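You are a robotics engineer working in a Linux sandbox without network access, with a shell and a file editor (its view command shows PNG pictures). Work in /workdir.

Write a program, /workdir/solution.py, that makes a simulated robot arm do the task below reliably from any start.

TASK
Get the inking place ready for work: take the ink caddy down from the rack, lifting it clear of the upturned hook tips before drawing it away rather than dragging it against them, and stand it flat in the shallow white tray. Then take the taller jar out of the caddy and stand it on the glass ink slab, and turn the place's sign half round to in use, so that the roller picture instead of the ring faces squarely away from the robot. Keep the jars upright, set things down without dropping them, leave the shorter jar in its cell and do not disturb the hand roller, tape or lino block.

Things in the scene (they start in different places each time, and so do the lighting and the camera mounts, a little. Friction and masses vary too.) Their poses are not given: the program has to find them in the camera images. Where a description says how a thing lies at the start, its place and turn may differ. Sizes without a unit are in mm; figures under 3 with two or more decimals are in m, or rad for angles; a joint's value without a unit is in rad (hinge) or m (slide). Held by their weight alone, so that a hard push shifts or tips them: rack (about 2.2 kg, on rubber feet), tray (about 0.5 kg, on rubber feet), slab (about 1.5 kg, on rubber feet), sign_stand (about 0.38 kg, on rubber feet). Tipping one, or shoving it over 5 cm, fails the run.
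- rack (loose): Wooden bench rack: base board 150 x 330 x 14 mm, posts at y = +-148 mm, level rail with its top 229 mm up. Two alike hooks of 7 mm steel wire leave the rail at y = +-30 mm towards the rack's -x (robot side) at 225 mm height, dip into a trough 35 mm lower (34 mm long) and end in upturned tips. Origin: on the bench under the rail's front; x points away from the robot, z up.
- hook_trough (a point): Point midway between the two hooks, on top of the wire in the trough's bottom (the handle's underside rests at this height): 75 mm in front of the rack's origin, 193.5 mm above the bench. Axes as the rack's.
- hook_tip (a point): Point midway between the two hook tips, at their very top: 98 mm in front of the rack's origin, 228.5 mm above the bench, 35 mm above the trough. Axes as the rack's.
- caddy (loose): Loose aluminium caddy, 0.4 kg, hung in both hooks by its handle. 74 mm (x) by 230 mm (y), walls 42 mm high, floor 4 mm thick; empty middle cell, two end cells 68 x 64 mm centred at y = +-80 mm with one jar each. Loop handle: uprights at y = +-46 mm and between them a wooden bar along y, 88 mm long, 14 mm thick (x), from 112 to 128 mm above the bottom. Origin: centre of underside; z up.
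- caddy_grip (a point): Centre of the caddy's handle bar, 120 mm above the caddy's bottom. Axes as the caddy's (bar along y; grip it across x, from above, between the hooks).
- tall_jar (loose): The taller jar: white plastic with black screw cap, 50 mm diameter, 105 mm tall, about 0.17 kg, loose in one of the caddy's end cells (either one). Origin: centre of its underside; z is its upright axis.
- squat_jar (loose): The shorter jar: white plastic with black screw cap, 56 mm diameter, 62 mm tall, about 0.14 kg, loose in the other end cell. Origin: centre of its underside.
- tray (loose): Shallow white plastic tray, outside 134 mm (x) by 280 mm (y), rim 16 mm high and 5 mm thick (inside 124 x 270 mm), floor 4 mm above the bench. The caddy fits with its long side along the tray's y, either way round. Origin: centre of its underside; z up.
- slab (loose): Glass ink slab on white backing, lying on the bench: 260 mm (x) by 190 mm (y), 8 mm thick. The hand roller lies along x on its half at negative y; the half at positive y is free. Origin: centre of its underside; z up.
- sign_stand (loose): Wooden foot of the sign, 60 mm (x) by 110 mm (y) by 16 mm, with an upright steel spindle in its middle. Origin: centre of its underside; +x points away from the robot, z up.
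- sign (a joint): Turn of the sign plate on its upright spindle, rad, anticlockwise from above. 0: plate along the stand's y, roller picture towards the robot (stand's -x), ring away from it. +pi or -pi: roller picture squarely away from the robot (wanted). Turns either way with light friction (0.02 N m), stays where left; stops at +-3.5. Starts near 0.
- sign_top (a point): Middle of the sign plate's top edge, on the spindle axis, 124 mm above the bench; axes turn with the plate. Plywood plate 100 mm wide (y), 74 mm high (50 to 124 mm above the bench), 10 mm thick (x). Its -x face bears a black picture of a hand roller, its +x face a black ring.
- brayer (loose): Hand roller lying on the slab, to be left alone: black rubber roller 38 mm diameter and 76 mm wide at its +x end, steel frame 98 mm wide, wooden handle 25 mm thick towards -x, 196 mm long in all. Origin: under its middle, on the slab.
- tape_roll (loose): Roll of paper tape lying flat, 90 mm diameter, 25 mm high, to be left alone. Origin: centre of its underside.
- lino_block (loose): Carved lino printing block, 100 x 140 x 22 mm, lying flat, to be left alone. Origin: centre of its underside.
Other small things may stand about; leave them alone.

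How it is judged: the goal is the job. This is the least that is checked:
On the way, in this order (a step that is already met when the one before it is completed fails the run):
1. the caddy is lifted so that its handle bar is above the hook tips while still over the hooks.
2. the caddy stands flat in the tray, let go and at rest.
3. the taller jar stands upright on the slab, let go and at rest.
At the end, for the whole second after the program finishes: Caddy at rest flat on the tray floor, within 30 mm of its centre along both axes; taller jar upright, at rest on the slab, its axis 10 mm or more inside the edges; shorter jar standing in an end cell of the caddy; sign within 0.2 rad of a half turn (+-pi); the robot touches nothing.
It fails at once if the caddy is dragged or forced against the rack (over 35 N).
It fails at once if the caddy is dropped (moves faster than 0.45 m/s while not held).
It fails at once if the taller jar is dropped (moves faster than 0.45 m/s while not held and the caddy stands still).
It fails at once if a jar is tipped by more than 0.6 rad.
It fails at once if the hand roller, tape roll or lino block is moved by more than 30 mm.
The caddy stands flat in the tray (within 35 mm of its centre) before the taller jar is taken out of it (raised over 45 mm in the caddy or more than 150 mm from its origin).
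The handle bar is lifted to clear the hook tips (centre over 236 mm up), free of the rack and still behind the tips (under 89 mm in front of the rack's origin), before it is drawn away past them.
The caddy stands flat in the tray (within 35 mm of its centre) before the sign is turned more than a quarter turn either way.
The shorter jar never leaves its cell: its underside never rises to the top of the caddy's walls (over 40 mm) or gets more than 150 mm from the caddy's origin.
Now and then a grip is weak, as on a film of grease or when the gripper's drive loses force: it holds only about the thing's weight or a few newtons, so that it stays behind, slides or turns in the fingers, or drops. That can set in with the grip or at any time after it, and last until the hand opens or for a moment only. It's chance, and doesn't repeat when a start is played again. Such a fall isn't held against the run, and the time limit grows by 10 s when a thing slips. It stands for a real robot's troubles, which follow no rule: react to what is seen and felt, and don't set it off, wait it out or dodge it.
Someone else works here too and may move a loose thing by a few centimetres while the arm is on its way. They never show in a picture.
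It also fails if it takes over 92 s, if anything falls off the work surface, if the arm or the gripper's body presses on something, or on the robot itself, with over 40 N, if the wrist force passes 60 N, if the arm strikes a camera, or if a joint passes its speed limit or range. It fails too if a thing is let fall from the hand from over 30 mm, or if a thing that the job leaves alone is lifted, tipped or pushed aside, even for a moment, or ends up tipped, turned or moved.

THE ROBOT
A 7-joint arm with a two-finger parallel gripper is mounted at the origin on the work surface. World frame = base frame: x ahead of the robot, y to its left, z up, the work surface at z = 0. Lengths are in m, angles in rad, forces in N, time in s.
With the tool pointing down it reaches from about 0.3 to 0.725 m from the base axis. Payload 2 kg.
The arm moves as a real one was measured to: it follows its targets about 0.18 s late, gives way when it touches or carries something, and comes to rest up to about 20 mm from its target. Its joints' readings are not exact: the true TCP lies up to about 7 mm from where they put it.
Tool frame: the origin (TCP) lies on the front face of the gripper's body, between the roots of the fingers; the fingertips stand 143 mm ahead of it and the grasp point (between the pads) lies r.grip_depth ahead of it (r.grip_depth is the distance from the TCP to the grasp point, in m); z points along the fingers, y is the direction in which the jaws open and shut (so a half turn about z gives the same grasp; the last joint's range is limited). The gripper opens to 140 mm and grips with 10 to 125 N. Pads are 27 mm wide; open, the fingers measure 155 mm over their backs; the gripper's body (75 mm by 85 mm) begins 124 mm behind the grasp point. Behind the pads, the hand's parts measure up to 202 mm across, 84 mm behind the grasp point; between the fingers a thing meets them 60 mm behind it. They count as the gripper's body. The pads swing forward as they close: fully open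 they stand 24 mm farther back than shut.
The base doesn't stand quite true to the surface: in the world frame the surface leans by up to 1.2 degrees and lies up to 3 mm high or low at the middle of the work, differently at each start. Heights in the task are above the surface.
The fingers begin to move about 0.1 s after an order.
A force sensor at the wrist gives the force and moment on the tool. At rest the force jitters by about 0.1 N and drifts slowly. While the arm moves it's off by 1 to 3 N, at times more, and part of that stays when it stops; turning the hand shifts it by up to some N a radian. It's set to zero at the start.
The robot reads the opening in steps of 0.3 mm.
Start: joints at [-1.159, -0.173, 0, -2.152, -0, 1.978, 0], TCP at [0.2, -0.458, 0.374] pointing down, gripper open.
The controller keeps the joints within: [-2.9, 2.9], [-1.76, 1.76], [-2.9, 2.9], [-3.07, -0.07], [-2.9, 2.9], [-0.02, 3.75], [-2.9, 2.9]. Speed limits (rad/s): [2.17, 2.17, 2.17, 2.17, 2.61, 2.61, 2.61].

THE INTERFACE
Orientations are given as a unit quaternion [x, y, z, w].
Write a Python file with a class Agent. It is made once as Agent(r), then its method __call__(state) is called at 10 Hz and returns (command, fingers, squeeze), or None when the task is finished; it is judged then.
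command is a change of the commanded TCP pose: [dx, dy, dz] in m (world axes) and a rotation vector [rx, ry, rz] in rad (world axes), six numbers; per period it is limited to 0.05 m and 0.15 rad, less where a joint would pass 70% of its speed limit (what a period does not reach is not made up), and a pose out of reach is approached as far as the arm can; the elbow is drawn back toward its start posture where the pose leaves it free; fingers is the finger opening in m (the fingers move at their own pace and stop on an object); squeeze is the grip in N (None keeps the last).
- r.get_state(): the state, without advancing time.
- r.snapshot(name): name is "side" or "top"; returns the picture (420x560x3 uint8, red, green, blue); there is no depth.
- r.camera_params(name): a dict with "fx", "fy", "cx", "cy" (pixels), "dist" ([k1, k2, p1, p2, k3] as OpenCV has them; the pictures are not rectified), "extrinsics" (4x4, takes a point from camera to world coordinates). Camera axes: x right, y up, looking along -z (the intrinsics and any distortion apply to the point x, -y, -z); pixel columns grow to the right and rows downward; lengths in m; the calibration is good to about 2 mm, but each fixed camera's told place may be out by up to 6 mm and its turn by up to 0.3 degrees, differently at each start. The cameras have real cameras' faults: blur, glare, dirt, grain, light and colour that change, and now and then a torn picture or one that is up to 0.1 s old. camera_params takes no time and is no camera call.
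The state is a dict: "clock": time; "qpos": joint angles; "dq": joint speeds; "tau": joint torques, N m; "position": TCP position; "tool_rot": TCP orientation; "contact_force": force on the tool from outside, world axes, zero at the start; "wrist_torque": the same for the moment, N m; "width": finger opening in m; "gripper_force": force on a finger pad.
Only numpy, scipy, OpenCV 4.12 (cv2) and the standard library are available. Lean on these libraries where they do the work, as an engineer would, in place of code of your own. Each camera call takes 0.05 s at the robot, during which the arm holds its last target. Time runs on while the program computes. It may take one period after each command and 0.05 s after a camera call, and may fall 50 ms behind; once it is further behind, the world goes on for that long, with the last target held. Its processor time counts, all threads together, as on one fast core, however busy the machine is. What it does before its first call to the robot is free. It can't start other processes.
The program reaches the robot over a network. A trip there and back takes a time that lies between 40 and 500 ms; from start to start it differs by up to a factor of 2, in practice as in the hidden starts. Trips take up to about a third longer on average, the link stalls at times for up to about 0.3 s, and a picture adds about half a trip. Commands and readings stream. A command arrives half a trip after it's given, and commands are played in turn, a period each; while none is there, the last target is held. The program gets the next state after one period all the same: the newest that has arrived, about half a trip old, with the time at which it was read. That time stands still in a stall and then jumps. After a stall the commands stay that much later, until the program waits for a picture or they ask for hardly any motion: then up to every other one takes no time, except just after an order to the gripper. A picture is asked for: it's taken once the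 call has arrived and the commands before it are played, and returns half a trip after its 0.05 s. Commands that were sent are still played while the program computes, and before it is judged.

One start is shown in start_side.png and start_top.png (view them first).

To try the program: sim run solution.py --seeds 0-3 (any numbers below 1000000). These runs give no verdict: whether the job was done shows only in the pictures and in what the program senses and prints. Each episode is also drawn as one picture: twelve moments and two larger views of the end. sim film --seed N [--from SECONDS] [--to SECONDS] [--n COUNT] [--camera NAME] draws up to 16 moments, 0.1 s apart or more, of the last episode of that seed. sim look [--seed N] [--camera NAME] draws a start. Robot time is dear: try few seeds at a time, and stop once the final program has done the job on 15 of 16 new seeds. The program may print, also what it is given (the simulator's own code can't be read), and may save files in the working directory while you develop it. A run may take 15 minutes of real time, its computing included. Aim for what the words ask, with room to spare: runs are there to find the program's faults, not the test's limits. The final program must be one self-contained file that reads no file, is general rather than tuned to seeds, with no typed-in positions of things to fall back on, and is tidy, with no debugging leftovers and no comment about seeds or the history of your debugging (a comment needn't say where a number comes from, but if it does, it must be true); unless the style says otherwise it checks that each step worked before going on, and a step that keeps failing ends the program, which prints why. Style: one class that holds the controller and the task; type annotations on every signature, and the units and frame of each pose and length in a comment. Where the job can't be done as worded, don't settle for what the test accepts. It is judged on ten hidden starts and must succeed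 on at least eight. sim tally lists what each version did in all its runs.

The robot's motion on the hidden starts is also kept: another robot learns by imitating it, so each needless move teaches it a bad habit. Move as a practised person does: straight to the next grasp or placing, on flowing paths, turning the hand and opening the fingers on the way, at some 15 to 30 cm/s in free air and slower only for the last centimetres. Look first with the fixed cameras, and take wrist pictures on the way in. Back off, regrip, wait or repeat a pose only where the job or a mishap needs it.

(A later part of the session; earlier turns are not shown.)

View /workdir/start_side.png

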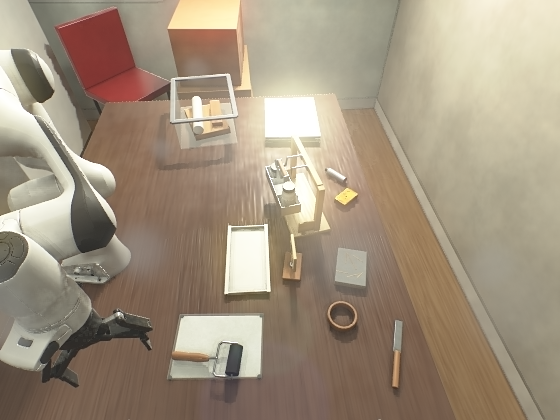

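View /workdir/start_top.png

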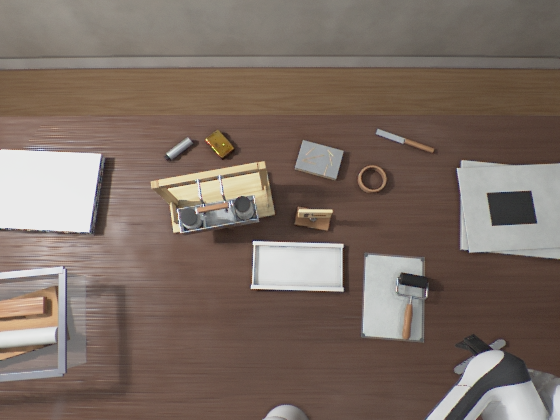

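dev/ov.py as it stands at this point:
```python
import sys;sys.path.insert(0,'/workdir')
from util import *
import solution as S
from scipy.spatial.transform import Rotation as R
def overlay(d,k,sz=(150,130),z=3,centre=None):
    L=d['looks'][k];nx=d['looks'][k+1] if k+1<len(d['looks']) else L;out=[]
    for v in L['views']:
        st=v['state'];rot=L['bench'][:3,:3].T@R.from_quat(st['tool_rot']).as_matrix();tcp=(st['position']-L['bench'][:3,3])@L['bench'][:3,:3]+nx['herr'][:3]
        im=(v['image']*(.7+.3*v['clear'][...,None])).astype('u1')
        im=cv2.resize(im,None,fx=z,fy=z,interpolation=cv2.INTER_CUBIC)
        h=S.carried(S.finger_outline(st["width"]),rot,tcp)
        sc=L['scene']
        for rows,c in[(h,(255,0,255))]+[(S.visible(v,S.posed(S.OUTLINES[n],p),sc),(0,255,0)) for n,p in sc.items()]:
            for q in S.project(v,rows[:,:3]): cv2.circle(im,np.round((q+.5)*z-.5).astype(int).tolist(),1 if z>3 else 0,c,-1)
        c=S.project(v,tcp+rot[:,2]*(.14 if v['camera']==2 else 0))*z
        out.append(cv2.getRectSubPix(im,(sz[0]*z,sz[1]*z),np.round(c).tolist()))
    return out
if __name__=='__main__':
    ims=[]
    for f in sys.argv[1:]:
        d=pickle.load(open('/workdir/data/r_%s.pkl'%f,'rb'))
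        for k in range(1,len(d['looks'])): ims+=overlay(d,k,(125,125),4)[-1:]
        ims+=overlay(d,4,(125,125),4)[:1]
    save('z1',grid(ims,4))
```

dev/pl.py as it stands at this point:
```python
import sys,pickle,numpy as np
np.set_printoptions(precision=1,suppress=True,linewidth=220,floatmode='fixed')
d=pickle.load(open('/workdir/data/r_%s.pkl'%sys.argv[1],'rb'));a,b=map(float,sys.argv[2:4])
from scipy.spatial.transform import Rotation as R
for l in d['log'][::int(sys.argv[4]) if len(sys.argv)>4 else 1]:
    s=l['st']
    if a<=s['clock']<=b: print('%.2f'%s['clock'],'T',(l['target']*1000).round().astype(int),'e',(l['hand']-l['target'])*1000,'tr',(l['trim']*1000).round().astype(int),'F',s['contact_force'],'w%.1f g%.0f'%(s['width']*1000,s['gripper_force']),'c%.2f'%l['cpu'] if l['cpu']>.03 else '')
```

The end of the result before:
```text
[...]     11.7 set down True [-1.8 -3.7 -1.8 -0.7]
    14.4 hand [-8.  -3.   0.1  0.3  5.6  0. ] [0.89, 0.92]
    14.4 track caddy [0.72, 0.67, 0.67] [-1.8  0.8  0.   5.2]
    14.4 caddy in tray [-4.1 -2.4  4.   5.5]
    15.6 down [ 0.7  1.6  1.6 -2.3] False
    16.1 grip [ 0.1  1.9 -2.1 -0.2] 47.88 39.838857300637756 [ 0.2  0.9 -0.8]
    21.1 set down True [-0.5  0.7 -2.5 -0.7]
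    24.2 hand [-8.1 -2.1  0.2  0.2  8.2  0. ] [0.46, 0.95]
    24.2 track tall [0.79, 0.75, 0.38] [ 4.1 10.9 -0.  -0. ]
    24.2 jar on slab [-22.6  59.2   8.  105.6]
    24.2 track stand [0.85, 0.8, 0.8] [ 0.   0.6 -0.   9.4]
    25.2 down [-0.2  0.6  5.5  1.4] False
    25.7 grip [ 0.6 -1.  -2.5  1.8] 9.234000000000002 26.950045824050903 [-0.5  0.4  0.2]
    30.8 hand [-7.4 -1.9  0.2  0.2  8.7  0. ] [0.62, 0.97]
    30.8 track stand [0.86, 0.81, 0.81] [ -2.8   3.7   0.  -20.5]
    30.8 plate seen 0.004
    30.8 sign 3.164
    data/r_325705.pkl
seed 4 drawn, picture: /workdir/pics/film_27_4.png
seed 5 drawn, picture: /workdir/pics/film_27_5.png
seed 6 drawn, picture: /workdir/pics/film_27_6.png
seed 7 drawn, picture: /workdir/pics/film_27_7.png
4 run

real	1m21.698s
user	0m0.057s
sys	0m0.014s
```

```bash
cd /workdir/dev; cat > t11.py <<'E'
from ov import *
ims=[]
for a in sys.argv[1:]:
    f,k=a.split(':');d=pickle.load(open('/workdir/data/r_%s.pkl'%f,'rb'));ims+=overlay(d,int(k),(125,110),4)
save('z1',grid(ims,4))
E
python3 t11.py 357550:1 357550:5 351457:1 351457:4 396758:1 325705:6; python3 pl.py 396758 25.6 30.2 2; python3 pl.py 325705 5 6.9
```

View /workdir/pics/z1.png

```text
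25.73 T [ 631  -99  102 -165] e [ 1.0 -0.4 -2.4 -2.6] tr [-1 -1 -1  4  4 -2] F [0.3 0.3 0.1] w12.0 g0 
25.95 T [ 631  -99  102 -155] e [  1.7  -0.5  -2.4 -12.6] tr [-1 -1 -1  4  4 -2] F [-0.8 -0.0  1.2] w9.6 g27 
26.15 T [631 -99 102 -79] e [  1.4  -0.5  -2.6 -88.7] tr [-1 -1 -1  4  4 -2] F [-0.6 -0.1  5.5] w9.6 g27 
26.33 T [631 -99 102  88] e [   1.4   -0.4   -2.6 -244.0] tr [-1 -1 -1  4  4 -2] F [-1.0 -0.5  6.5] w9.6 g28 
26.54 T [631 -99 102 334] e [   1.2   -0.4   -2.7 -395.8] tr [-1 -1 -1  4  4 -2] F [-3.0 -0.5 10.2] w9.6 g28 
26.75 T [631 -99 102 593] e [   0.5   -0.5   -2.7 -460.2] tr [-1 -1 -1  4  4 -2] F [-2.4  0.4 10.3] w9.6 g28 
26.93 T [631 -99 102 852] e [  -0.3   -0.7   -2.6 -489.6] tr [-1 -1 -1  4  4 -2] F [-3.2 -0.2  7.8] w9.6 g28 
27.14 T [ 631  -99  102 1111] e [  -1.1   -1.3   -2.6 -478.7] tr [-1 -1 -1  4  4 -2] F [-2.6  1.2  9.0] w9.6 g28 
27.34 T [ 631  -99  102 1370] e [  -1.7   -2.0   -2.6 -478.5] tr [-1 -1 -1  4  4 -2] F [-4.4 -1.3 10.1] w9.6 g28 
27.54 T [ 631  -99  102 1629] e [  -2.2   -2.8   -2.6 -478.1] tr [-1 -1 -1  4  4 -2] F [-3.4  0.4  6.9] w9.6 g28 
27.74 T [ 631  -99  102 1888] e [  -2.6   -3.6   -2.6 -477.8] tr [-1 -1 -1  4  4 -2] F [-2.8 -1.4  4.8] w9.6 g28 
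27.93 T [ 631  -99  102 2147] e [  -2.6   -4.5   -2.6 -488.3] tr [-1 -1 -1  4  4 -2] F [-0.5 -2.3  4.2] w9.6 g27 
28.15 T [ 631  -99  102 2406] e [  -2.6   -5.4   -2.6 -466.5] tr [-1 -1 -1  4  4 -2] F [-0.6 -1.3  5.2] w9.6 g27 
28.32 T [ 631  -99  102 2663] e [  -2.6   -6.1   -2.5 -508.2] tr [-1 -1 -1  4  4 -2] F [ 0.9 -2.6  4.4] w9.6 g27 
28.52 T [ 631  -99  102 2862] e [  -2.5   -6.6   -2.4 -437.2] tr [-1 -1 -1  4  4 -2] F [-1.0 -2.2  4.6] w9.6 g27 
28.74 T [ 631  -99  102 2978] e [  -2.2   -7.0   -2.4 -281.5] tr [-1 -1 -1  4  4 -2] F [-0.3 -1.9  2.4] w9.6 g27 
28.94 T [ 631  -99  102 3031] e [  -2.2   -7.2   -2.4 -149.3] tr [-1 -1 -1  4  4 -2] F [-1.0 -1.5  2.2] w9.6 g27 
29.15 T [ 631  -99  102 3031] e [ -2.2  -7.2  -2.4 -39.7] tr [-1 -1 -1  4  4 -2] F [-0.4 -2.8  1.8] w9.6 g27 
29.33 T [ 631  -99  102 3031] e [-2.2 -7.2 -2.4 -5.6] tr [-1 -1 -1  4  4 -2] F [-0.2 -2.7  2.3] w9.6 g27 
29.54 T [ 631  -99  114 3031] e [ -1.1  -1.5 -14.3  -6.0] tr [ 0 -1 -1  4  3 -2] F [-0.5 -0.3  0.3] w44.1 g0 
29.74 T [ 631  -99  144 3031] e [ -0.4   1.7 -45.1  -5.0] tr [ 0 -1  0  3  3 -1] F [-0.7 -0.8 -0.6] w45.1 g0 
29.93 T [ 631  -99  170 3031] e [  2.2  -0.4 -57.5  -5.4] tr [ 0 -1  0  3  3 -1] F [-1.0 -0.4 -0.9] w45.1 g0 
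30.14 T [ 631  -99  181 3031] e [  2.2  -2.5 -29.7  -6.1] tr [-1 -1  0  3  3  0] F [-0.5 -1.7  0.4] w45.1 g0 
5.26 T [496 337 273 -49] e [-4.2  0.0  1.1  4.1] tr [-1  0  0  1  3  0] F [-0.2 -0.1  0.4] w45.1 g0 c0.17
5.45 T [496 337 266 -48] e [-3.6 -0.2  8.3  1.8] tr [ 0  1  0  1  3 -1] F [0.0 0.0 0.1] w45.1 g0 
5.55 T [495 336 255 -46] e [-3.3  0.0 19.2 -0.6] tr [ 0  1  0  1  3 -1] F [-0.2  0.1 -0.0] w45.1 g0 
5.63 T [495 336 243 -44] e [-2.9  0.1 30.7 -3.3] tr [ 0  1  0  1  3 -1] F [-0.2 -0.1  0.0] w45.1 g0 
5.75 T [495 335 231 -42] e [-2.7  0.5 39.4 -5.6] tr [ 1  1  0  1  4 -1] F [-0.5 -0.3  1.2] w45.1 g0 
5.85 T [495 334 220 -40] e [-1.2  2.8 42.9 -6.6] tr [ 1  1  0  1  4 -1] F [-0.7 -0.2  1.9] w45.1 g0 
5.92 T [495 334 211 -39] e [-0.1  4.7 42.2 -7.6] tr [ 1  1  0  1  4 -1] F [-0.3 -0.4 -0.4] w45.1 g0 
6.05 T [495 334 204 -38] e [ 0.6  6.2 30.3 -8.5] tr [ 1  0  0  1  4 -1] F [-0.0  0.4 -1.1] w45.1 g0 
6.15 T [494 334 199 -37] e [ 0.6  6.5 21.4 -8.7] tr [ 1  0  0  1  3 -1] F [ 0.1  0.4 -0.7] w45.1 g0 
6.25 T [494 333 197 -36] e [ 0.2  5.8 13.2 -8.2] tr [ 1  0  0  1  3 -1] F [-0.3  0.7 -0.1] w45.1 g0 
6.33 T [494 333 197 -36] e [-0.2  4.8  6.8 -7.4] tr [ 1  0  0  1  3 -1] F [-0.2  0.0 -0.2] w45.1 g0 
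6.45 T [494 333 197 -36] e [-0.3  3.2  1.6 -6.5] tr [ 1  0  0  1  3 -1] F [ 0.3 -0.0  0.1] w45.1 g0 
6.55 T [494 333 197 -36] e [-0.1  2.1 -0.9 -5.7] tr [ 1  0  0  1  3 -1] F [ 0.1 -0.0 -0.1] w45.1 g0 
6.65 T [494 333 197 -36] e [ 0.2  1.3 -1.8 -5.2] tr [ 1  0  0  1  3 -1] F [0.8 0.0 0.7] w24.6 g0 
6.75 T [494 333 197 -36] e [ 1.6  0.9 -1.9 -5.2] tr [ 1  0  0  1  3 -1] F [-0.1 -0.6  0.0] w15.0 g0 
6.84 T [495 333 200 -37] e [ 1.6  0.7 -4.9 -3.7] tr [1 0 0 1 3 0] F [-0.3 -0.7  1.2] w12.0 g69
```

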